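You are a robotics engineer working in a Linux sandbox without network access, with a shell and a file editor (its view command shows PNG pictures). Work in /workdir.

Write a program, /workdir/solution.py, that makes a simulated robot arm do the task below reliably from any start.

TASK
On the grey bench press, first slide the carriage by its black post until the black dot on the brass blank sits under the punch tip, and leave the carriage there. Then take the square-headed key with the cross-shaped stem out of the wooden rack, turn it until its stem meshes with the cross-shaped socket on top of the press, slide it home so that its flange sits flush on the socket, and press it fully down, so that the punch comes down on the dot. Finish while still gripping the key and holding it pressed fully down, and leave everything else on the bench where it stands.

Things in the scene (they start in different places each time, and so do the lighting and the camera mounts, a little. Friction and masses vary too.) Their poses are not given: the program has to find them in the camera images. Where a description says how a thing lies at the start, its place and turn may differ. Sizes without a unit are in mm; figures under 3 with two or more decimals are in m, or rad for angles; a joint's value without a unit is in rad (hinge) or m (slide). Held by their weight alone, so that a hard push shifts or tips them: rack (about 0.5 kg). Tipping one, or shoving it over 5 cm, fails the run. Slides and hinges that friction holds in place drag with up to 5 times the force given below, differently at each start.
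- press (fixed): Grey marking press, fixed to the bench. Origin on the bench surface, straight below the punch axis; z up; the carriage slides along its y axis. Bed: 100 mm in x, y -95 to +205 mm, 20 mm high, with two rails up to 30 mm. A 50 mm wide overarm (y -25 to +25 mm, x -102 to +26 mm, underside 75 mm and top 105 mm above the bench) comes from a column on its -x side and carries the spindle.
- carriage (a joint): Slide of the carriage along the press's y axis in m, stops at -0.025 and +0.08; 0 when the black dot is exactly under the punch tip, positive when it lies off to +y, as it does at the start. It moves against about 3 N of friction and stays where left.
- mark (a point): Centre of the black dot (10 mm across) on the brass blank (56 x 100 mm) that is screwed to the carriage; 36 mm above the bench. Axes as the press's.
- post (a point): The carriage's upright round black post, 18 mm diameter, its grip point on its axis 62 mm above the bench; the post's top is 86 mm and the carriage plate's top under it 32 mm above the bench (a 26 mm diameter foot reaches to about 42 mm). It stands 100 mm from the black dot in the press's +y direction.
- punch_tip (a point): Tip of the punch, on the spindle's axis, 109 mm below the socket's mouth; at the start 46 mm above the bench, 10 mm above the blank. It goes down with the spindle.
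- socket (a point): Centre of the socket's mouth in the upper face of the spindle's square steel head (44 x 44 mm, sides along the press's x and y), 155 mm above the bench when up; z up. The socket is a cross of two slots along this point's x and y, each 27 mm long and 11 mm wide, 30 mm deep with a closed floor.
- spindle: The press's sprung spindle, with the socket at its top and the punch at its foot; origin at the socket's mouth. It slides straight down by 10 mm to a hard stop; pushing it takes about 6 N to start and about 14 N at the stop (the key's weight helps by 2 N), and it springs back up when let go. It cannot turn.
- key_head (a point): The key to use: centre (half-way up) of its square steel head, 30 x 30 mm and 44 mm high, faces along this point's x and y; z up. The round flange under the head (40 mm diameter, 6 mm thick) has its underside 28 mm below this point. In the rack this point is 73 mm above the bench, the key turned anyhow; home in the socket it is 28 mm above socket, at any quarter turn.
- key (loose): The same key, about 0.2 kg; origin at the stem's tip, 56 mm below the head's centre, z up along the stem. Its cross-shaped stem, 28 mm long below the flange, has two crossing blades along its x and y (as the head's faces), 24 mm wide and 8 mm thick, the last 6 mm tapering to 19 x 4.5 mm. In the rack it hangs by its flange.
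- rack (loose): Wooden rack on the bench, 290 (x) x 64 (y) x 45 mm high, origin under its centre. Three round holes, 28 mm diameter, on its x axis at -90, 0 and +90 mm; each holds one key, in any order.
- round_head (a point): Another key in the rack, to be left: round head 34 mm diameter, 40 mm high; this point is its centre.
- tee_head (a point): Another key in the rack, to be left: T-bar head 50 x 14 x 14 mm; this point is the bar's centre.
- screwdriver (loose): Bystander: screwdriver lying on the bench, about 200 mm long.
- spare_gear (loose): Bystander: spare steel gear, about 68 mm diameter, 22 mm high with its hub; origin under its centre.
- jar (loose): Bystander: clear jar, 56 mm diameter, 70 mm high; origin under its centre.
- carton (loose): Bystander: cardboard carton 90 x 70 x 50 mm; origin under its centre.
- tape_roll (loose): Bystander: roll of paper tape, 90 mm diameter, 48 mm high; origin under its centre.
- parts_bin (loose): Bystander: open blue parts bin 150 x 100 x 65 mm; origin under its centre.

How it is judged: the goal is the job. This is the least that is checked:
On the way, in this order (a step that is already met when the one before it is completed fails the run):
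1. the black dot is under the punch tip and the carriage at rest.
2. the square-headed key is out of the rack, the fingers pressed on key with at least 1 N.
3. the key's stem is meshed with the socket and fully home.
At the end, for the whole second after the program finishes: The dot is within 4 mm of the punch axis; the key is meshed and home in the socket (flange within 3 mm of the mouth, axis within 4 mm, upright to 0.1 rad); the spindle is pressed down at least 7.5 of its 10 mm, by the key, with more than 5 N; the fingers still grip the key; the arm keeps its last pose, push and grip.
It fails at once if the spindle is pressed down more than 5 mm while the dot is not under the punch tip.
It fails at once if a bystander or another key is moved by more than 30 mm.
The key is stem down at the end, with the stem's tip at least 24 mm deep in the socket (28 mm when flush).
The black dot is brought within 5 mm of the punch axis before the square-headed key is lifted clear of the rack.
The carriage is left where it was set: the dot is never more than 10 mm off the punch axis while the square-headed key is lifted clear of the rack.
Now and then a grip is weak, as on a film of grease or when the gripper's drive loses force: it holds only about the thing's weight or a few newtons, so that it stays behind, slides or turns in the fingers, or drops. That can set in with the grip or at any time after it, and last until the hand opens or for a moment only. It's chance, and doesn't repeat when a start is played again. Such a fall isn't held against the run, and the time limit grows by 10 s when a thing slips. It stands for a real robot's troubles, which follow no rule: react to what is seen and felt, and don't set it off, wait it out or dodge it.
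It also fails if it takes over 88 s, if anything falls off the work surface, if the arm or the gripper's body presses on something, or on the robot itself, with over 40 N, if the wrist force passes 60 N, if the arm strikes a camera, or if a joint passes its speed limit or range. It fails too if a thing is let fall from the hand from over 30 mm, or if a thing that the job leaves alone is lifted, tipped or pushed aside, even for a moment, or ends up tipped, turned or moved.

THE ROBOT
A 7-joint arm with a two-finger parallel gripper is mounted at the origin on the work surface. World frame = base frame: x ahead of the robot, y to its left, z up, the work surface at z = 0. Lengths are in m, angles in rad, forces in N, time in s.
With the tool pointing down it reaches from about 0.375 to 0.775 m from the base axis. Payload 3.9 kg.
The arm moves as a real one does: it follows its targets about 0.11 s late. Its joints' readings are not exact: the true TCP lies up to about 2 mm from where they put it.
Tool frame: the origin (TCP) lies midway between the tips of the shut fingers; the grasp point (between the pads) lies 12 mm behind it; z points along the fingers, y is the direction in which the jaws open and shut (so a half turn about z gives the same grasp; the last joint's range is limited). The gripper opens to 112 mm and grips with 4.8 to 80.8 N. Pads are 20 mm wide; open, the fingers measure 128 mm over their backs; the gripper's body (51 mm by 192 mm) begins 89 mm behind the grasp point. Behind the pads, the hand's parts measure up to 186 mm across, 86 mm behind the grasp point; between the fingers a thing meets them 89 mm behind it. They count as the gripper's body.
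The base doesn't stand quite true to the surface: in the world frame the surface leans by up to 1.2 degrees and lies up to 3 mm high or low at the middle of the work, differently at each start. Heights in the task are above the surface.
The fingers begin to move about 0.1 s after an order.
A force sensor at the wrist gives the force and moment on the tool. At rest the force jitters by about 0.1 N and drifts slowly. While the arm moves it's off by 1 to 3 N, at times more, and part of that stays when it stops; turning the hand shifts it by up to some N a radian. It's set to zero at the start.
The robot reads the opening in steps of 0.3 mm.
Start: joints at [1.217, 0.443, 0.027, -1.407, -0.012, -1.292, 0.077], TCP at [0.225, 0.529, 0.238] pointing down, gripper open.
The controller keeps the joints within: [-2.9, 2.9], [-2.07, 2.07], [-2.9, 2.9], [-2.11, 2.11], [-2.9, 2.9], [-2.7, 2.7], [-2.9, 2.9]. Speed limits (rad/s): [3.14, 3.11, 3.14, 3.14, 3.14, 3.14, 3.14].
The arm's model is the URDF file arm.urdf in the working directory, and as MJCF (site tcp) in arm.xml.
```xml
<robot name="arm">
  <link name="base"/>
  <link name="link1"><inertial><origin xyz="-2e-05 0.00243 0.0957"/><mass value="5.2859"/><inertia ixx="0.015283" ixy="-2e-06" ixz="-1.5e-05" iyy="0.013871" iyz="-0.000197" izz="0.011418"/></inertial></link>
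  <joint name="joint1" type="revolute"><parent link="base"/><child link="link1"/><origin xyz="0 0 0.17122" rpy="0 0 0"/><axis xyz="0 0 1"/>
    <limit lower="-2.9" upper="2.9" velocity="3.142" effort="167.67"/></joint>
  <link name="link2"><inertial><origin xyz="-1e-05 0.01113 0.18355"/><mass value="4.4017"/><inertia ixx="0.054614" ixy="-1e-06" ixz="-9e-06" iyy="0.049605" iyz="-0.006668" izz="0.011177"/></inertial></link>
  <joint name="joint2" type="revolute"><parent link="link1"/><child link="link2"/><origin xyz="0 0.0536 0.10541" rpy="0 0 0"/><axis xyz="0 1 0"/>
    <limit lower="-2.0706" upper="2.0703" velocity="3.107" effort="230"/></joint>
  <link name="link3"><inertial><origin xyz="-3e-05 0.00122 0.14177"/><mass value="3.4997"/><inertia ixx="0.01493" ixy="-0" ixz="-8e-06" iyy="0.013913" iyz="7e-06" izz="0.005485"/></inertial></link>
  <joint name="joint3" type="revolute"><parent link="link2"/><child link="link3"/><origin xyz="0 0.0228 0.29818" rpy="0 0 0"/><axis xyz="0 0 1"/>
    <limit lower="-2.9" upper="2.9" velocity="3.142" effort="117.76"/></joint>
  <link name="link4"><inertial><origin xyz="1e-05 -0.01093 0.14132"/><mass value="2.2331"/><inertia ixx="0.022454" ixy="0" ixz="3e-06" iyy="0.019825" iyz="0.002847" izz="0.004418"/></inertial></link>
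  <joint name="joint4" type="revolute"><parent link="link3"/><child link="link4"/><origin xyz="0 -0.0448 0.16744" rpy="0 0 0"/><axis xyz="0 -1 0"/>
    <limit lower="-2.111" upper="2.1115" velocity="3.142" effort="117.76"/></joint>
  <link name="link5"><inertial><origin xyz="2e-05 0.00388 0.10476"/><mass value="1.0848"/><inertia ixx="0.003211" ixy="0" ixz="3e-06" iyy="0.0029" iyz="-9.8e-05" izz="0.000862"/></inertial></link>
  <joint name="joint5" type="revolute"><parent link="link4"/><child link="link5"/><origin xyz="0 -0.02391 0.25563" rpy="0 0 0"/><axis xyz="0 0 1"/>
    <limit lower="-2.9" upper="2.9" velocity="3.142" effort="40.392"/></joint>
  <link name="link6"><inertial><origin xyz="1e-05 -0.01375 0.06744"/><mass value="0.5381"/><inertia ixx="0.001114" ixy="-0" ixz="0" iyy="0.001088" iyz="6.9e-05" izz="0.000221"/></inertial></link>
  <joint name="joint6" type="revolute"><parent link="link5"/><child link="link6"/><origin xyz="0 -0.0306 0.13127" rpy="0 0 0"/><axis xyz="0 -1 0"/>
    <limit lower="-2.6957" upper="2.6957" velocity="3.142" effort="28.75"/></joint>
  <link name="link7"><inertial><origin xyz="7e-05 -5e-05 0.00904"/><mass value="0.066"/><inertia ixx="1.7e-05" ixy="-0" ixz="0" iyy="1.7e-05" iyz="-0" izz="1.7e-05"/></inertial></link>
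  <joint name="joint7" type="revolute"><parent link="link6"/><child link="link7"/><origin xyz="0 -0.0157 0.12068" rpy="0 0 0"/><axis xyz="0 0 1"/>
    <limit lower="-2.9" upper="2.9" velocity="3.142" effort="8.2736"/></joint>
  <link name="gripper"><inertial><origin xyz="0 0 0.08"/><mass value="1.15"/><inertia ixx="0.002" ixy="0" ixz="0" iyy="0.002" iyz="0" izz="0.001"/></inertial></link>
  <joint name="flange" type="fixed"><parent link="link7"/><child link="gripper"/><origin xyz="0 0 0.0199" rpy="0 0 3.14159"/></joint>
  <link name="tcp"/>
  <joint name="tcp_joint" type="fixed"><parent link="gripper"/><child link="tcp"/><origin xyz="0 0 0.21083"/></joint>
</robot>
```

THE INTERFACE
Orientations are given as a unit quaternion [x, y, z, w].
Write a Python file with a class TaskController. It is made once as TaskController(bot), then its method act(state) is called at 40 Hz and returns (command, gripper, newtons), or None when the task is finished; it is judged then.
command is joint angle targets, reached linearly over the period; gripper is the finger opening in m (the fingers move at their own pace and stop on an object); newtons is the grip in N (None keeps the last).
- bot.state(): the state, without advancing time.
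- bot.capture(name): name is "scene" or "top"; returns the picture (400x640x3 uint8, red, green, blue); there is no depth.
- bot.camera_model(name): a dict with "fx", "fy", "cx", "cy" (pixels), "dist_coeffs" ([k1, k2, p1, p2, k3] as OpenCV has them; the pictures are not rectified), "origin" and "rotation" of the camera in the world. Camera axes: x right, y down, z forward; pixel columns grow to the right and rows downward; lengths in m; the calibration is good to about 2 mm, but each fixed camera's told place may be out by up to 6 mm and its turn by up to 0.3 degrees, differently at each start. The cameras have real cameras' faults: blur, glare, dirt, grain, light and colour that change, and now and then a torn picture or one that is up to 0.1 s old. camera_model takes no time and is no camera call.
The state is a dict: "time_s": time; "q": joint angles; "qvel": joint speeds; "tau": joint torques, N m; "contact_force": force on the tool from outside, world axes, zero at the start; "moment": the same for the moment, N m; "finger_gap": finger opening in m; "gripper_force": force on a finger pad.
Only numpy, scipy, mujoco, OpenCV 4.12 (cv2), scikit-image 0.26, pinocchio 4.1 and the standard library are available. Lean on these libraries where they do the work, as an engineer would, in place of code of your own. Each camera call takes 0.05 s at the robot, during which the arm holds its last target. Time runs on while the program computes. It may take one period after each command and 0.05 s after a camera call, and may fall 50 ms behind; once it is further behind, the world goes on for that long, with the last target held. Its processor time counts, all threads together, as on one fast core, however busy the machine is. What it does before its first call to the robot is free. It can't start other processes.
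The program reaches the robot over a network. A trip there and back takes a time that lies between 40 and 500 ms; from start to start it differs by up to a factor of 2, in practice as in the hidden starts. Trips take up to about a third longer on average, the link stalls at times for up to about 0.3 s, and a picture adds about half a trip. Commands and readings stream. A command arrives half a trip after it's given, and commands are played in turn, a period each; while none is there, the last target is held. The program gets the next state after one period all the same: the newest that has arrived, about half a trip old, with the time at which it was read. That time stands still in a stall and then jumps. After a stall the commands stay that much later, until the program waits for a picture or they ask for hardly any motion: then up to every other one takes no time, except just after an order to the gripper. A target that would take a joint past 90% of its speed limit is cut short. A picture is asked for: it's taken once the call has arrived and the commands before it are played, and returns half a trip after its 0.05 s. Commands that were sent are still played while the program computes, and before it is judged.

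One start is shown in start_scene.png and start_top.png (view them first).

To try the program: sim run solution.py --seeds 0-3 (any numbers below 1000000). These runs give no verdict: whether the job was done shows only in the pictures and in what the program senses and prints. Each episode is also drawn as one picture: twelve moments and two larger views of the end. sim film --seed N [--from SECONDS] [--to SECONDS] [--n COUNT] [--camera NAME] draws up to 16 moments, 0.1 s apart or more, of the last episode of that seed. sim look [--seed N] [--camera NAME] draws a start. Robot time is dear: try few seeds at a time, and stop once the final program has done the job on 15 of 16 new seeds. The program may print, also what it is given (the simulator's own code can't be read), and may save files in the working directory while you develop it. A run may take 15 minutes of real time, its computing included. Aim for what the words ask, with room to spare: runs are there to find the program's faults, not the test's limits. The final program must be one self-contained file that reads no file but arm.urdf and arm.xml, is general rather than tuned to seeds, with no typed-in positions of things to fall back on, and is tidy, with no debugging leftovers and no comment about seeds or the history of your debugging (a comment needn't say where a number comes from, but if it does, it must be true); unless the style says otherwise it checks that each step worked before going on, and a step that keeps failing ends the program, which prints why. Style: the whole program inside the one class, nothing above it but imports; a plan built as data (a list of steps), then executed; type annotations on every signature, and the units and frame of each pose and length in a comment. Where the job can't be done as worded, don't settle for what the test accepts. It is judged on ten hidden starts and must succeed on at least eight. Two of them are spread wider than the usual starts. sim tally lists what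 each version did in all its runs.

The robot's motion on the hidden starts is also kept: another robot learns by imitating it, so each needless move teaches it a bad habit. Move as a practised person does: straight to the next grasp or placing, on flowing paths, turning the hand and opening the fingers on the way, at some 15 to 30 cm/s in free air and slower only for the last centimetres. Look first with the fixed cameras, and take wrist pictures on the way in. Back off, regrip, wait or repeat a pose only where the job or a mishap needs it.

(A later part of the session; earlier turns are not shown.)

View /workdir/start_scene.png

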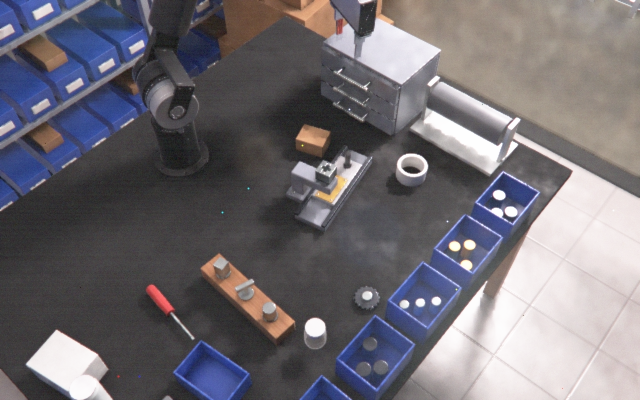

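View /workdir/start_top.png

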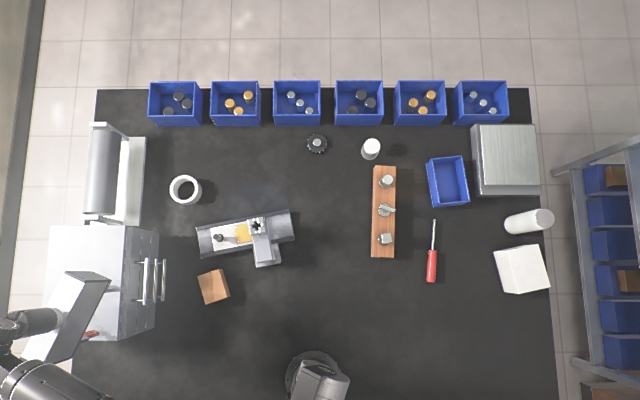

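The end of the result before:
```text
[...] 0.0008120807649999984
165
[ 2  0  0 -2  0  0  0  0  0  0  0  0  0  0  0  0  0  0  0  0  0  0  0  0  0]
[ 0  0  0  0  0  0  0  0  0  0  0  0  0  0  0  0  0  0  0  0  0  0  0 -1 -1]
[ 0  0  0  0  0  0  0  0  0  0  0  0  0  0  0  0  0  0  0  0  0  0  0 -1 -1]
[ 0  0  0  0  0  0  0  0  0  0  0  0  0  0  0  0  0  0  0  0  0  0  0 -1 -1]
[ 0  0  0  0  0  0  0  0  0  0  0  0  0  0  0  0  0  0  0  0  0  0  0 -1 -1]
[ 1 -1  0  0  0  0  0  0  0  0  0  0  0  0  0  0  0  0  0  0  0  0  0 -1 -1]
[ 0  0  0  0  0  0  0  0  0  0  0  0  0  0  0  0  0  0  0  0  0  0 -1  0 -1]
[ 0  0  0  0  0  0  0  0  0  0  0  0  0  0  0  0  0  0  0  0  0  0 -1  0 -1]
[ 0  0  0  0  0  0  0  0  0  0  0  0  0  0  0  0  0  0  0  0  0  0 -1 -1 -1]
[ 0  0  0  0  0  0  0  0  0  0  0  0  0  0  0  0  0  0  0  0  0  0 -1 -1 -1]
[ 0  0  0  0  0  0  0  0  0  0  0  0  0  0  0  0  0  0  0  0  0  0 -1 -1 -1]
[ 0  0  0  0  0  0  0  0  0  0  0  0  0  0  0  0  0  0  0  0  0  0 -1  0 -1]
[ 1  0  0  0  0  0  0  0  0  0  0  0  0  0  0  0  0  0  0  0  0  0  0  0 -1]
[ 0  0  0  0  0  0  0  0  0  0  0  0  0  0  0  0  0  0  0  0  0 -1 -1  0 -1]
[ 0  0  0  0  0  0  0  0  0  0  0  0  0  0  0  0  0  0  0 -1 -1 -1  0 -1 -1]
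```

```bash
cd /workdir; rm -f pics/t?.png pics/t??.png; wc -l solution.py; awk 'length>125{print FILENAME": "FNR": "length}' solution.py; sed -n '1,330p' solution.py
```

```bash
cd /workdir; sed -n '331,660p' solution.py
```

```text
993 solution.py
solution.py: 619: 129
solution.py: 786: 127
solution.py: 988: 127
import itertools
from collections import deque
from typing import Any, Callable, Generator, NamedTuple, Optional, Sequence

import cv2
import mujoco
import numpy as np
from scipy.optimize import least_squares, lsq_linear
from scipy.spatial.transform import Rotation, Slerp


class TaskController:
    """Sets the press's carriage, then fits the square-headed key into the socket and presses it down.

    Units are m, rad, N and s, and poses are in the world frame, unless a comment says otherwise.
    Outlines of the press and the rack are fitted to both cameras at once, together with the
    cameras' own errors and the bench's lean. Gripping the post corrects that fit by touch, and
    the key goes in by feel. Motions are generators that yield once per control period.
    """

    class Step(NamedTuple):
        name: str
        run: Callable[[], Generator]
        tries: int

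    class Setback(Exception):
        """A step's check failed; the plan goes on at the step named by resume (None: give up)."""

        def __init__(self, why: str, resume: Optional[str]) -> None:
            super().__init__(why)
            self.resume = resume

    class Edges(NamedTuple):
        """Where one camera sees a body's outline."""
        camera: str
        body: str
        points: np.ndarray  # on the outline, m, body frame
        pixels: np.ndarray  # where they were seen, px
        normals: np.ndarray  # unit vectors across the outline, in the picture
        spread: np.ndarray  # standard deviation along the normals, px

    PERIOD = 0.025  # s
    CAMERAS = ("top", "scene")
    MID_REACH = 0.575  # m from the base axis
    UP = np.array([0.0, 0.0, 1.0])
    DOWN = np.array([[0.0, 1.0, 0.0], [1.0, 0.0, 0.0], [0.0, 0.0, -1.0]])  # tool pointing down, jaws along x

    # Layout of the scene vector, which holds all that is estimated.
    CAMERA_ERROR = {"top": slice(0, 6), "scene": slice(6, 12)}  # shift (m, world), turn (rad, camera frame)
    BENCH = slice(12, 15)  # height at mid reach on the x axis (m), slopes along world x and y
    PRESS = [15, 16, 17]  # x, y (m), yaw (rad), world
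    SLIDE = 18  # the dot's offset from the punch, m along the press's y
    RACK = [19, 20, 21]  # x, y (m), yaw (rad), world
    KEY = [22, 23, 24]  # x, y (m), yaw (rad), rack frame
    FALLEN = [25, 26, 27]  # a fallen key's head: x, y (m), and its heading from stem to head (rad), world
    PRIOR = np.array(([0.003] * 3 + [0.002] * 3) * 2 + [0.0017, 0.009, 0.009] + [1.0] * 13)  # standard deviations

    # Boxes (x0, x1, y0, y1, z0, z1) in mm, in each body's frame, whose origin is on the bench.
    # Sizes that the task does not give were measured in the cameras' pictures.
    BOXES = {
        "press": [(-38, 38, -95, 205, 0, 20), (-50, -38, -95, 205, 0, 30), (38, 50, -95, 205, 0, 30),
                  (-112, -50, -40, 40, 0, 20), (-101, 25.5, -24.3, 24.3, 75, 105), (-22, 22, -22, 22, 125, 155)],
        "carriage": [(-37.5, 37.5, -50, 125, 20, 32), (-28, 28, -50, 50, 32, 36)],
        "rack": [(-145, 145, -32, 32, 0, 45)],
        "square": [(-15, 15, -15, 15, 51, 95)],
        "tee": [(-25, 25, -7, 7, 81, 95)],
        "seated": [(-15, 15, -15, 15, 161, 205)],  # the key's head when the key is home, press frame
        "fallen": [(-22, 22, -15, 15, -15, 15), (-55, -28, -11.5, 11.5, -4, 4)],  # origin in the head, x along the key
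    }
    SCREENS = {  # column, spindle and post: they hide edges but are not fitted
        "press": [(-102, -58, -25, 25, 20, 75), (-12, 12, -12, 12, 46, 125)],
        "carriage": [(-9, 9, 91, 109, 32, 85)],
    }
    HAND = [(-26, 26, -96, 96, -211, -98), (-11, 11, -24, 24, -98, 0)]  # body and fingers, mm, tool frame
    SWEPT = [(-26, 26, -96, 96, -211, -98), (-10, 10, -32, 32, -98, 0), (-50, 50, -50, 50, -380, -211)]  # open, with wrist
    HOLES = (-0.09, 0.0, 0.09)  # m along the rack's x

    POST_GRIP = np.array([0.0, 0.1, 0.055])  # TCP on the post, m, carriage frame
    SOCKET = np.array([0.0, 0.0, 0.155])  # the socket's mouth, m, press frame
    RACKED_TIP = 0.017  # the stem's tip above the bench, key in the rack, m
    TIP_TO_TCP = 0.043  # the TCP above the stem's tip when the key is gripped, m
    TIP_TO_HEAD = 0.056  # m
    LYING_HEIGHT, LYING_PITCH = 0.0174, 0.113  # of a key's head resting on its edge and the flange: m, rad
    POST_WIDTH, HEAD_WIDTH = 0.018, 0.030  # m
    STEM, STROKE = 0.028, 0.010  # the stem's length and the spindle's travel, m
    OVER_PRESS = 0.185  # height above the bench at which the TCP or the stem's tip crosses the press, m
    HOVER = 0.008  # the stem's tip above the mouth when the descent by feel begins, m
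    STRAIGHT = 0.04  # how far the hand keeps its line when leaving or nearing a thing, m
    ROOM = 0.028  # extra finger opening when closing in on a thing, m

    FREE_SPEED, NEAR_SPEED, FEEL_SPEED = 0.30, 0.07, 0.03  # m/s
    ACCELERATION = 0.6  # m/s^2
    TURN_SPEED = 1.2  # rad/s
    LIGHT_GRIP, FIRM_GRIP = 6.0, 70.0  # N
    TOUCH, PUSH = 3.5, 19.0  # axial force that means contact, and the spindle on its stop, N
    STIFFNESS = np.array([7000.0, 7000.0, 11000.0])  # of the arm in contact, sideways and upright, N/m
    JOINT_FRICTION = np.array([14.0, 18.0, 6.5, 6.5, 1.9, 1.45, 0.6])  # N m
    JOINT_STIFFNESS = np.array([2500.0, 3700.0, 1700.0, 1700.0, 550.0, 430.0, 200.0])  # N m/rad
    SLIDE_TOLERANCE = 0.0018  # m
    # Places tried in turn when the stem misses the socket, m along the press's x and y.
    SEARCH = 0.001 * np.array([(0, 4.5), (0, -4.5), (4.5, 0), (-4.5, 0), (4.5, 5), (-4.5, 5), (-4.5, -5), (4.5, -5),
                               (0, -9.5), (0, 9.5)])

    def __init__(self, bot: Any) -> None:
        self.model = mujoco.MjModel.from_xml_path("arm.xml")
        self.data = mujoco.MjData(self.model)
        self.outlines = self.build_outlines()
        self.bot = bot
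        self.cameras = {name: bot.camera_model(name) for name in self.CAMERAS}
        self.pictures: dict[str, list[np.ndarray]] = {name: [] for name in self.CAMERAS}
        self.views: dict[str, dict[str, Any]] = {}
        self.first_views: dict[str, dict[str, Any]] = {}  # before anything was moved
        self.scene = np.zeros(len(self.PRIOR))
        self.covariance = np.diag(self.PRIOR ** 2)

        self.state = bot.state()
        self.q = np.array(self.state["q"])
        self.preload = np.zeros(7)  # added to the joint targets against friction, rad
        self.tcp, self.tcp_rot = self.forward(self.q)  # as measured
        self.goal, self.goal_rot = self.tcp, self.tcp_rot  # as commanded
        self.lookout = self.tcp, self.tcp_rot  # from here the arm hides nothing
        self.opening, self.grip = float(self.state["finger_gap"]), self.LIGHT_GRIP
        self.forces: deque[np.ndarray] = deque(maxlen=8)  # newest wrist forces, N, world
        self.goals = deque([self.goal] * 80, maxlen=80)  # newest commanded positions, one a period
        self.lags = deque([20], maxlen=40)  # periods from a command until the readings show it
        self.stale = 0  # periods since the last fresh reading
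        self.unloaded = np.zeros(3)  # wrist force just before the expected contact, N, world
        self.tip = np.zeros(3)  # the gripped stem's tip, m, tool frame
        self.key_rot = np.eye(3)  # the gripped key's axes, tool frame
        self.held_at = self.tcp  # where the TCP was when the key was last felt in the fingers
        self.seat = 0.0  # the depth at which the key last came to rest, m
        self.misses = 0  # places tried beside the socket
        self.fallen = False  # whether the key lies on the bench, or was picked up from it

        self.plan = [
            self.Step("survey", self.survey, 5),
            self.Step("reach post", self.reach_post, 3),
            self.Step("grip post", self.grip_post, 4),
            self.Step("slide carriage", self.slide_carriage, 6),
            self.Step("reach key", self.reach_key, 4),
            self.Step("grip key", self.grip_key, 4),
            self.Step("carry key", self.carry_key, 4),
            self.Step("insert key", self.insert_key, len(self.SEARCH) + 4),
            self.Step("press key", self.press_key, 4),
        ]
        self.job = self.execute()

    def act(self, state: dict[str, Any]) -> Optional[tuple[np.ndarray, float, float]]:
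        self.sense(state)
        try:
            next(self.job)
        except StopIteration:
            return None
        self.goals.append(self.goal)
        self.q = self.inverse(self.q, self.goal, self.goal_rot)
        return self.q + self.preload, self.opening, self.grip

    def sense(self, state: dict[str, Any]) -> None:
        """Takes in a reading and, during fast moves, times how far the readings trail the commands."""
        self.stale = self.stale + 1 if state["time_s"] == self.state["time_s"] else 0
        self.state = state
        self.tcp, self.tcp_rot = self.forward(state["q"])
        self.forces.append(np.array(state["contact_force"]))
        if self.holding(self.HEAD_WIDTH):
            self.held_at = self.tcp
        past = np.array(self.goals)[::-1]
        age = int(np.linalg.norm(past[:-1] - self.tcp, axis=1).argmin())
        if not self.stale and np.linalg.norm(past[age] - past[age + 1]) > 0.12 * self.PERIOD:
            self.lags.append(age)

    def execute(self) -> Generator:
        """Runs the plan; a failed check sends it back to an earlier step, a limited number of times."""
        names = [step.name for step in self.plan]
        failures = dict.fromkeys(names, 0)
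        index = 0
        while index < len(self.plan):
            step = self.plan[index]
            try:
                yield from step.run()
                index += 1
            except self.Setback as setback:
                failures[step.name] += 1
                print(f"{self.state['time_s']:.1f} s, {step.name}: {setback}")
                if setback.resume is None or failures[step.name] >= step.tries:
                    print(f"Giving up at '{step.name}': {setback}")
                    return
                index = names.index(setback.resume)
        print(f"Done: the stem's tip is {self.depth() * 1000:.1f} mm below the raised socket's mouth, "
              f"pressed with {self.load()[2]:.0f} N.")

    # ------------------------------------------------------------------ the steps

    def survey(self) -> Generator:
        """Finds the press, its carriage, the rack and the square-headed key; each try adds pictures."""
        yield
        for name in self.CAMERAS:
            self.look(name, keep=True)
        guesses = {name: np.zeros(len(self.PRIOR)) for name in self.CAMERAS}
        self.find_press(guesses)
        self.find_rack(guesses)
        self.scene = guesses["top"]
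        self.adjust([self.measure(n, guesses[n], b) for n in self.CAMERAS for b in ("press", "rack")])
        self.scene[self.SLIDE] = self.find_carriage(self.CAMERAS)
        if self.find_key() < 0.12 / len(self.pictures["top"]):
            raise self.Setback("cannot tell which key has the square head", "survey")
        bodies = ("press", "carriage", "rack", "square")
        for _ in range(2):
            self.adjust([self.measure(n, self.scene, b) for n in self.CAMERAS for b in bodies])
        for body in bodies:
            if self.agreement(self.scene[None], body, self.CAMERAS)[0] < 0.18:
                raise self.Setback(f"the {body} outline does not fit the pictures", "survey")
        self.first_views = dict(self.views)

    def reach_post(self) -> Generator:
        rot, _ = self.frame(self.scene, "press")
        post = self.place(self.scene, "carriage", self.POST_GRIP)
        level = (self.goal + post) / 2
        level[2] = self.goal[2]
        self.opening = self.POST_WIDTH + self.ROOM
        yield from self.move([level, post + 0.09 * rot[:, 2], post], self.nearest(rot, self.DOWN, 2))

    def grip_post(self) -> Generator:
        """Grips across the slide, where the post cannot give way, and so learns where the press is."""
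        if not (yield from self.close_on(self.POST_WIDTH, self.LIGHT_GRIP)):
            yield from self.withdraw()
            self.scene[self.SLIDE] = self.find_carriage(self.CAMERAS)
            raise self.Setback("the post is not between the fingers", "reach post")
        self.grip = self.FIRM_GRIP
        yield from self.pause(0.1)
        across = self.tcp_rot[:, 1]
        trials = self.scene + np.vstack([np.zeros(len(self.scene)), 1e-6 * np.eye(len(self.scene))])
        seen = self.place(trials, "carriage", self.POST_GRIP) @ across
        slope = (seen[1:] - seen[0]) / 1e-6
        gain = self.covariance @ slope / (slope @ self.covariance @ slope + 0.0008 ** 2)
        self.scene = self.scene + gain * (self.tcp @ across - seen[0])
        self.covariance = self.covariance - np.outer(gain, slope @ self.covariance)

    def slide_carriage(self) -> Generator:
        """Moves the post by the dot's offset, creeping the last millimetres, and looks before letting go."""
        rot, _ = self.frame(self.scene, "press")
        along, offset = rot[:, 1], self.scene[self.SLIDE]
        way, start = -np.sign(offset) * along, self.tcp @ along
        preload = self.friction_lag(-offset * along) * (abs(offset) > 0.008)
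        sent, speed = (self.forward(self.q + preload)[0] - self.goal) @ way, 0.0
        for tick in range(int(6 / self.PERIOD)):
            left = abs(offset) - (self.tcp - start * along) @ way
            if left < 0.001 or self.state["finger_gap"] < self.POST_WIDTH - 0.004:
                break
            brisk = min(np.sqrt(0.5 * max(abs(offset) - sent - 0.002, 0.0)), 0.1)
            creep = np.clip((left - self.in_flight() @ way) / 0.06, 0.0, 0.014) * (not self.stale)
            speed = min(speed + 0.25 * self.PERIOD, max(brisk, creep))
            sent += speed * self.PERIOD
            self.goal = self.goal + way * speed * self.PERIOD
            self.preload = self.preload + preload / 6 * (tick < 6)
            if tick > self.lag() and not self.stale:
                self.yield_to(self.load() * [1, 0, 1], 10.0)
            yield
        self.look("scene")
        yield
        expected = offset + self.tcp @ along - start
        seen = self.find_carriage(["scene"])
        if abs(seen - expected) > 0.002:
            self.look("top")
            seen = self.find_carriage(self.CAMERAS)
        slipped = abs(seen - expected) > 0.0028 or not self.holding(self.POST_WIDTH)
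        self.scene[self.SLIDE] = seen if slipped else (seen + expected) / 2
        report = f"the dot is {self.scene[self.SLIDE] * 1000:.1f} mm off the punch"
        if abs(self.scene[self.SLIDE]) <= self.SLIDE_TOLERANCE:
            print(report.capitalize() + ".")
        elif not slipped:
            raise self.Setback(report, "slide carriage")
        else:
            yield from self.let_go(self.POST_WIDTH)
            yield from self.move([self.place(self.scene, "carriage", self.POST_GRIP)], speed=self.NEAR_SPEED)
            raise self.Setback("the post slipped; " + report, "grip post")

    def reach_key(self) -> Generator:
        """Lets go, crosses the press if need be, and comes down on the key with the least turn of the hand."""
        if self.fallen:
            yield from self.reach_fallen_key()
            return
        rot, origin = self.frame(self.scene, "square")
        up = rot[:, 2]
        key = origin + (self.RACKED_TIP + self.TIP_TO_TCP) * up
        if self.opening < self.HEAD_WIDTH + self.ROOM:
            yield from self.let_go(self.HEAD_WIDTH)
        height = (self.goal - origin) @ up
        cruise = self.OVER_PRESS if np.linalg.norm(np.cross(self.goal - key, up)) > 0.06 else max(height - 0.03, 0.11)
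        yield from self.move([self.goal + max(cruise - height, 0.0) * up, origin + cruise * up, key],
                             self.nearest(rot, self.DOWN, 4))

    def grip_key(self) -> Generator:
        if not (yield from self.close_on(self.HEAD_WIDTH, self.FIRM_GRIP)):
            yield from self.recover_key(f"the fingers closed to {self.state['finger_gap'] * 1000:.0f} mm, not on the head")
        yield from self.pause(0.05)
        if self.grip_is_weak():
            why = f"the pads press with only {self.state['gripper_force']:.0f} N"
            yield from self.let_go(self.HEAD_WIDTH)
            yield from self.pause(0.3)
            raise self.Setback(why, "grip key")
        if self.fallen:
            rot, head = self.frame(self.scene, "fallen")
            self.note_grasp(head - self.TIP_TO_HEAD * rot[:, 0], rot[:, 0])
        else:
            rot, origin = self.frame(self.scene, "square")
            self.note_grasp(origin + self.RACKED_TIP * rot[:, 2], rot[:, 2])

    def carry_key(self) -> Generator:
        """Lifts the key and brings it over the socket, upright and turned to mesh."""
        rot, _ = self.frame(self.scene, "press")
        grasp, up = self.goal, rot[:, 2]

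        def route(turned: np.ndarray) -> list[np.ndarray]:
            hover = self.place(self.scene, "press", self.SOCKET + self.HOVER * self.UP) - turned @ self.tip
            apex = hover + (self.OVER_PRESS - self.SOCKET[2] - self.HOVER) * up
            return [grasp + up * ((apex - grasp) @ up), apex, hover]

        turned = self.nearest(rot, self.key_rot.T, 4)
        if self.fallen:
            options = rot @ self.turn(np.arange(4) * np.pi / 2) @ self.key_rot.T
            costs = [self.effort(route(option), option) for option in options]
            if np.isinf(min(costs)):
                raise self.Setback("the arm cannot stand the key up over the socket", None)
            turned = options[np.argmin(costs)]
        self.misses = 0
        self.preload = self.friction_lag(self.STEM * up)
        yield from self.move(route(turned), turned, stop=self.key_lost)
        if self.key_lost():
            if not self.fallen and np.linalg.norm(self.held_at - grasp) < 2 * self.STEM:
                raise self.Setback("the key stayed behind in the rack", "reach key")
```

```text
            yield from self.recover_key("the key fell from the fingers")

    def insert_key(self) -> Generator:
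        """Lowers the key until it rests on something, and tells from the depth whether it is home."""
        depth = self.seat = yield from self.feel_down()
        if self.key_lost():
            yield from self.recover_key("the key fell from the fingers")
        if depth > self.STEM - 0.006:
            return
        up = self.frame(self.scene, "press")[0][:, 2]
        yield from self.rise(self.depth(commanded=True) - depth + 0.005)
        if depth > 0.006 and (yield from self.stem_is_captive()):
            yield from self.regrip_in_socket()
            raise self.Setback(f"the key stopped {depth * 1000:.0f} mm deep in the socket; gripped it anew", "press key")
        if self.misses == len(self.SEARCH):
            raise self.Setback("the stem does not find the socket", None)
        if not -0.002 < depth < 0.006:  # the key has slid in the fingers
            self.tip = self.tip + self.goal_rot.T @ up * depth
        aim = self.SOCKET + np.append(self.SEARCH[self.misses], 0.005)
        self.misses += 1
        yield from self.move([self.place(self.scene, "press", aim) - self.goal_rot @ self.tip], speed=self.FEEL_SPEED)
        raise self.Setback(f"the stem landed beside the socket, at a depth of {depth * 1000:.1f} mm", "insert key")

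    def press_key(self) -> Generator:
        """Builds up the push on the spindle's stop, and checks that it holds without the key sliding."""
        up = self.frame(self.scene, "press")[0][:, 2]
        stop, steady = self.seat + self.STROKE, 0.0
        for _ in range(int(6 / self.PERIOD)):
            push, depth = self.load()[2], self.depth()
            steady = steady + self.PERIOD if push > self.PUSH else 0.0
            if steady > 0.3 or depth > stop + 0.004 or self.grip_is_weak():
                break
            if push < self.PUSH + 2 and not self.stale:
                left = max(stop - depth, 0.0) * (push < self.PUSH) + (self.PUSH + 4 - max(push, 14.0)) / self.STIFFNESS[2]
                self.goal = self.goal - up * np.clip(0.3 * (left + self.in_flight() @ up), 0.0, 0.008 * self.PERIOD)
            yield
        if steady > 0.3 and self.holding(self.HEAD_WIDTH) and not self.grip_is_weak():
            return
        why = (f"the grip gave way: {self.load()[2]:.0f} N at a depth of {self.depth() * 1000:.0f} mm, "
               f"{self.state['gripper_force']:.0f} N on the pads")
        yield from self.regrip_in_socket()
        raise self.Setback(why, "press key")

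    # ------------------------------------------------------------------ touch and recovery

    def load(self) -> np.ndarray:
        """Contact force on the tool, N, press axes."""
        return (np.mean(list(self.forces)[-2:], axis=0) - self.unloaded) @ self.frame(self.scene, "press")[0]

    def lag(self) -> int:
        """Periods from a command until the readings show its effect."""
        return int(np.percentile(self.lags, 25)) + self.stale + 1

    def in_flight(self) -> np.ndarray:
        """Motion (m, world) that is commanded but does not show in the readings yet."""
        return self.goal - self.goals[-min(self.lag(), len(self.goals))]

    def yield_to(self, force: np.ndarray, slack: float) -> None:
        """Moves the target to relieve a force (N, press axes) down to slack (N), counting the motion in flight."""
        rot, _ = self.frame(self.scene, "press")
        sign = np.sign(force) * (np.abs(force) > slack)
        left = (np.abs(force) - slack / 2) / self.STIFFNESS - np.maximum(sign * (self.in_flight() @ rot), 0.0)
        self.goal = self.goal + rot @ (sign * np.clip(0.15 * left, 0.0, 0.0003))

    def friction_lag(self, travel: np.ndarray) -> np.ndarray:
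        """How far (rad) friction will hold each joint back on a move of the TCP by travel (m, world)."""
        self.forward(self.state["q"])
        mujoco.mj_forward(self.model, self.data)
        jacobian = np.zeros((3, 7))
        mujoco.mj_jacSite(self.model, self.data, jacobian, None, 0)
        held = self.state["tau"] - self.data.qfrc_bias + (self.forces[-1] - self.unloaded) @ jacobian
        held = np.clip(held, -self.JOINT_FRICTION, self.JOINT_FRICTION)
        turn = self.inverse(self.q, self.goal + travel * min(1.0, 0.015 / np.linalg.norm(travel)), self.goal_rot) - self.q
        return np.clip(turn, (-self.JOINT_FRICTION - held) / self.JOINT_STIFFNESS,
                       (self.JOINT_FRICTION - held) / self.JOINT_STIFFNESS)

    def depth(self, commanded: bool = False) -> float:
        """The stem's tip below the raised socket's mouth, m."""
        rot, origin = self.frame(self.scene, "press")
        tip = (self.goal if commanded else self.tcp) + self.goal_rot @ self.tip
        return float(self.SOCKET[2] - (tip - origin) @ rot[:, 2])

    def holding(self, width: float) -> bool:
        return abs(self.state["finger_gap"] - width) < 0.0025 and self.state["gripper_force"] > 0.5

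    def grip_is_weak(self) -> bool:
        return self.state["gripper_force"] < 0.6 * self.grip

    def key_lost(self) -> bool:
        return self.state["finger_gap"] < self.HEAD_WIDTH - 0.006

    def close_on(self, width: float, force: float) -> Generator[None, None, bool]:
        """Closes with a force (N) on a thing of this width (m), moving the hand over if one finger stops first."""
        across, seen_open = self.goal_rot[:, 1], False
        self.opening, self.grip = 0.0, force
        gaps: deque[float] = deque(maxlen=8)
        for _ in range(int(4 / self.PERIOD)):
            yield
            gap = self.state["finger_gap"]
            seen_open = seen_open or gap > width + 0.004
            if not seen_open or gap > width + 0.022:
                self.unloaded = np.mean(list(self.forces)[-4:], axis=0)
                continue
            gaps.append(gap)
            if gap < width - 0.004:
                return False
            if self.holding(width) and len(gaps) > 2 and gaps[-3] - gap < 0.0005:
                self.goal = self.goal + across * ((self.tcp - self.goal) @ across)
                return True
            push = (self.forces[-1] - self.unloaded) @ across
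            if len(gaps) == gaps.maxlen and np.ptp(gaps) < 0.0005 and abs(push) > 2.0:
                shift = (self.tcp - self.goal) @ across + np.sign(push) * (gap - width) / 2
                self.goal = self.goal + across * np.clip(shift, -0.0004, 0.0004)
        return False

    def let_go(self, width: float) -> Generator:
        """Opens the fingers wide enough for a thing of this width (m), and stops leaning on what they held."""
        leaning, self.opening = self.state["gripper_force"] > 0, width + self.ROOM
        if leaning:
            yield from self.pause(0.1)
            for self.goal, self.preload in zip(np.linspace(self.goal, self.tcp, 6), np.linspace(self.preload, 0, 6)):
                yield
        elif self.state["finger_gap"] < width - 0.004:
            yield from self.pause(0.35)

    def note_grasp(self, tip: np.ndarray, axis: np.ndarray) -> None:
        """Records the key in the hand from its tip (m) and axis in the world; the jaws centre and square it."""
        self.tip = (tip - self.tcp) @ self.tcp_rot * [1, 0, 1]
        axis = axis @ self.tcp_rot * [1, 0, 1]
        axis /= np.linalg.norm(axis)
        self.key_rot = np.column_stack([[0, 1, 0], np.cross(axis, [0, 1, 0]), axis])

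    def feel_down(self) -> Generator[None, None, float]:
        """Lowers the key, giving way sideways; returns the depth (m) at which it came to rest on something.

        The readings come late, so the target may lead the deepest point known to be free only by
        as much as the sprung spindle can take up. Until the mouth, the force sensor's zero is tracked.
        """
        up = self.frame(self.scene, "press")[0][:, 2]
        start, free = self.depth(commanded=True), -np.inf
        speed, blocked = 0.0, 0.0
        if not self.misses:
            self.unloaded = np.mean(self.forces, axis=0)
        for _ in range(int(12 / self.PERIOD)):
            depth, load = self.depth(), self.load()
            if load[2] < self.TOUCH:
                free, blocked = max(free, depth), 0.0
                if depth < -0.003 and not self.misses and (self.forces[-1] - self.unloaded) @ up < self.TOUCH:
                    self.unloaded = self.unloaded + 0.2 * (self.forces[-1] - self.unloaded)
            else:
                blocked += self.PERIOD
            lead = self.STROKE + 0.003 if free > 0.006 else 0.007
            room = max(max(free, start) + lead - self.depth(commanded=True), 0.0)
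            patience = 0.05 if free > self.STEM - 0.006 else 0.5 + self.lag() * self.PERIOD
            if self.key_lost() or free > self.STEM + 0.012 or (blocked > patience and room < 0.0002):
                break
            if depth > -0.003 and not self.stale:
                self.yield_to(load * [1, 1, 0], 2.0)
            speed = min(speed + 0.2 * self.PERIOD, self.FEEL_SPEED, room / 0.1)
            self.goal = self.goal - up * speed * self.PERIOD
            yield
        return free if np.isfinite(free) else start

    def rise(self, height: float) -> Generator:
        """Backs off along the spindle by a height (m), and waits until the load is felt to be gone."""
        up = self.frame(self.scene, "press")[0][:, 2]
        self.preload = self.friction_lag(height * up)
        yield from self.move([self.goal + height * up], speed=self.NEAR_SPEED)
        for _ in range(int(1.5 / self.PERIOD)):
            if self.load()[2] < self.TOUCH:
                break
            self.goal = self.goal + 0.005 * self.PERIOD * up
            yield

    def stem_is_captive(self) -> Generator[None, None, bool]:
        """Whether the socket's walls stop a small sideways move."""
        centre = self.goal
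        yield from self.move([centre + 0.0045 * self.goal_rot[:, 1]], speed=self.FEEL_SPEED)
        yield from self.pause(1.0)
        captive = np.linalg.norm(self.load()[:2]) > 5.0
        yield from self.move([centre], speed=self.FEEL_SPEED)
        return captive

    def regrip_in_socket(self) -> Generator:
        """Lets the key settle home in the socket and takes a fresh grip on it."""
        up = self.frame(self.scene, "press")[0][:, 2]
        tip = self.tcp + self.tcp_rot @ self.tip + up * (self.depth() - self.STEM)
        if self.load()[2] > self.TOUCH:
            yield from self.rise(self.depth(commanded=True) - self.depth() + self.STROKE)
        yield from self.let_go(self.HEAD_WIDTH)
        yield from self.grip_seated_key([], tip)

    def grip_seated_key(self, via: list[np.ndarray], tip: np.ndarray) -> Generator:
        """Grips the key that stands in the socket with its tip (m, world) as given, coming by some waypoints."""
        rot, _ = self.frame(self.scene, "press")
        up = rot[:, 2]
        yield from self.move(via + [tip + self.TIP_TO_TCP * up], self.nearest(rot, self.DOWN, 4))
        if not (yield from self.close_on(self.HEAD_WIDTH, self.FIRM_GRIP)):
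            raise self.Setback("the key is not in the socket", None)
        self.note_grasp(tip, up)
        self.seat = self.depth()

    def recover_key(self, why: str) -> Generator:
        """Looks for the key in the rack, in the socket and on the bench, and sends the plan back to fetch it."""
        yield from self.withdraw()
        self.find_key()
        fits = {body: self.agreement(self.scene[None], body, self.CAMERAS)[0] for body in ("square", "seated")}
        fits["fallen"] = self.find_fallen_key()
        where = max(fits, key=fits.get)
        if fits[where] < 0.27:
            raise self.Setback(f"{why}, and is not to be seen in the rack, in the socket or on the open bench", None)
        self.fallen = where == "fallen"
        if where != "seated":
            raise self.Setback(f"{why}; it is {'on the bench' if self.fallen else 'in the rack'}", "reach key")
        tip = self.place(self.scene, "press", self.SOCKET - self.STEM * self.UP)
        yield from self.grip_seated_key([tip + 0.13 * self.UP], tip)
        raise self.Setback(f"{why}; it is in the socket", "press key")

    def reach_fallen_key(self) -> Generator:
        """Comes at the lying key from over its head, so that the hand can later stand it up and still point down."""
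        rot, head = self.frame(self.scene, "fallen")
        pads = head + rot @ [0.003, 0.0, 0.007]
        for slant in np.radians([40, 30, 20, 10]):
            slanted = rot @ Rotation.from_rotvec([0, slant - self.LYING_PITCH, 0]).as_matrix()
            tools = slanted @ self.turn([np.pi / 2, -np.pi / 2]) @ self.DOWN
            grasp = pads - 0.012 * slanted[:, 2]
            before = grasp + 0.1 * slanted[:, 2]
            route = [np.append(before[:2], self.goal[2]), before, grasp]
            costs = [self.effort(route, tool) for tool in tools] if self.has_room(grasp, tools[0]) else [np.inf]
            if np.isfinite(min(costs)):
                break
        else:
            raise self.Setback("there is no room to pick up the fallen key", None)
        self.unloaded, self.opening = self.forces[-1], self.HEAD_WIDTH + 0.018
        yield from self.move(route, tools[np.argmin(costs)], stop=lambda: np.linalg.norm(self.load()) > 15.0)
        if np.linalg.norm(self.goal - grasp) > 0.003:
            yield from self.move([before], speed=self.NEAR_SPEED)
            raise self.Setback("something is in the way of the fallen key", None)

    def has_room(self, position: np.ndarray, rot: np.ndarray) -> bool:
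        """Whether the open hand at a TCP pose (m, world) keeps clear of the press, the rack and other things."""
        points = np.vstack([list(itertools.product(*np.linspace(box[::2], box[1::2], 12).T)) for box in self.SWEPT])
        points = position + points / 1000 @ rot.T
        for body, boxes in (("press", self.BOXES["press"] + self.SCREENS["press"]),
                            ("rack", self.BOXES["rack"] + [(-115, 115, -25, 25, 45, 95)])):
            axes, origin = self.frame(self.scene, body)
            local, limits = 1000 * (points - origin) @ axes, np.reshape(boxes, (-1, 1, 3, 2))
            if ((local > limits[..., 0] - 3) & (local < limits[..., 1] + 3)).all(2).any():
                return False
        low = points[points[:, 2] < 0.075]
        taken = np.ones(len(low), bool)  # a thing fills a point only if neither camera saw bare bench through it
        for name, view in self.first_views.items():
            grid, colours, _ = self.plan_view(name, 0.0, 0.01, first=True)
            bench = np.percentile(colours[np.linalg.norm(grid - position[:2], axis=-1) < 0.12], 35, axis=0)
            taken &= (self.sample(view["picture"], self.project(name, self.scene, low)) - bench).max(1) > 45
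        return taken.mean() < 0.03

    def withdraw(self) -> Generator:
        """Takes the open hand out of the cameras' way, and looks with both."""
        position, rot = self.lookout
        yield from self.let_go(self.HEAD_WIDTH)
        yield from self.move([np.append(self.goal[:2], max(self.goal[2], position[2])), position], rot)
        for name in self.CAMERAS:
            self.look(name)
        yield

    # ------------------------------------------------------------------ motion

    def forward(self, q: np.ndarray) -> tuple[np.ndarray, np.ndarray]:
        """The TCP's position (m) and axes in the world at joint angles q (rad)."""
        self.data.qpos[:] = q
        mujoco.mj_kinematics(self.model, self.data)
        return self.data.site_xpos[0].copy(), self.data.site_xmat[0].reshape(3, 3).copy()

    def inverse(self, q: np.ndarray, position: np.ndarray, rot: np.ndarray) -> np.ndarray:
        """Joint angles (rad) one period on from q toward a TCP pose (m, world).

        The third joint is held, so the elbow stays up. Near the base, where the elbow meets its
        limit, the position is kept and the hand leans a little.
        """
        used, jacobian, weight = [0, 1, 3, 4, 5, 6], np.zeros((6, 7)), np.array([1, 1, 1, 0.02, 0.02, 0.02])
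        low, high = np.clip(q + [[-0.06], [0.06]], *(0.99 * self.model.jnt_range.T))[:, used]
        q = q.copy()
        for _ in range(2):
            reached, reached_rot = self.forward(q)
            mujoco.mj_comPos(self.model, self.data)
            mujoco.mj_jacSite(self.model, self.data, jacobian[:3], jacobian[3:], 0)
            error = np.append(position - reached, Rotation.from_matrix(rot @ reached_rot.T).as_rotvec())
            q[used] += lsq_linear(weight[:, None] * jacobian[:, used], weight * error, (low - q[used], high - q[used]), "bvls").x
        return q

    def effort(self, waypoints: Sequence[np.ndarray], rot: np.ndarray) -> float:
        """Joint travel (rad) of a move by waypoints (m, world) to rot; infinite if the arm could not follow it."""
        q, travel = self.q, 0.0
        for point, turned in zip(*self.trajectory(waypoints, rot, self.FREE_SPEED, self.STRAIGHT)):
            q, last = self.inverse(q, point, turned), q
            travel += np.linalg.norm(q - last)
            if np.abs(q - last).max() > 2.0 * self.PERIOD or np.linalg.norm(self.forward(q)[0] - point) > 0.001:
                return np.inf
        return travel if np.abs(self.forward(q)[1] - rot).max() < 0.01 else np.inf

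    def nearest(self, rot: np.ndarray, tool: np.ndarray, symmetry: int) -> np.ndarray:
        """Of the tool orientations that a body's symmetry about its z allows, the one nearest the present."""
        options = rot @ self.turn(np.arange(symmetry) * 2 * np.pi / symmetry) @ tool
        return options[np.einsum("nij,ij->n", options, self.goal_rot).argmax()]

    def move(self, waypoints: Sequence[np.ndarray], rot: Optional[np.ndarray] = None, speed: float = FREE_SPEED,
             straight: float = STRAIGHT, stop: Optional[Callable[[], bool]] = None) -> Generator:
        """Follows the waypoints (m, world), turning the hand to rot on the way; brakes once stop() is true."""
        points, rots = self.trajectory(waypoints, self.goal_rot if rot is None else rot, speed, straight)
        last = len(points) - 1
        turn = Slerp(np.arange(last + 1), Rotation.from_matrix(rots))
        clock, pace = 0.0, 1.0
        while clock < last and pace > 0:
            if pace < 1 or (stop and stop()):
                pace = max(pace - 0.07, 0.0)
            clock = min(clock + pace, last)
            self.goal = np.array([np.interp(clock, turn.times, axis) for axis in points.T])
            self.goal_rot = turn(clock).as_matrix()
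            self.preload = 0.9 * self.preload  # in free air the arm's own controller takes up the friction
            yield

    def trajectory(self, waypoints: Sequence[np.ndarray], rot: np.ndarray, speed: float,
                   straight: float) -> tuple[np.ndarray, np.ndarray]:
        """TCP positions (m, world) and axes, one a period, along the waypoints with their corners rounded.

        For `straight` m at both ends the hand keeps its line, moves slowly and does not turn.
        """
        corners = [self.goal]
        for point in waypoints:
```

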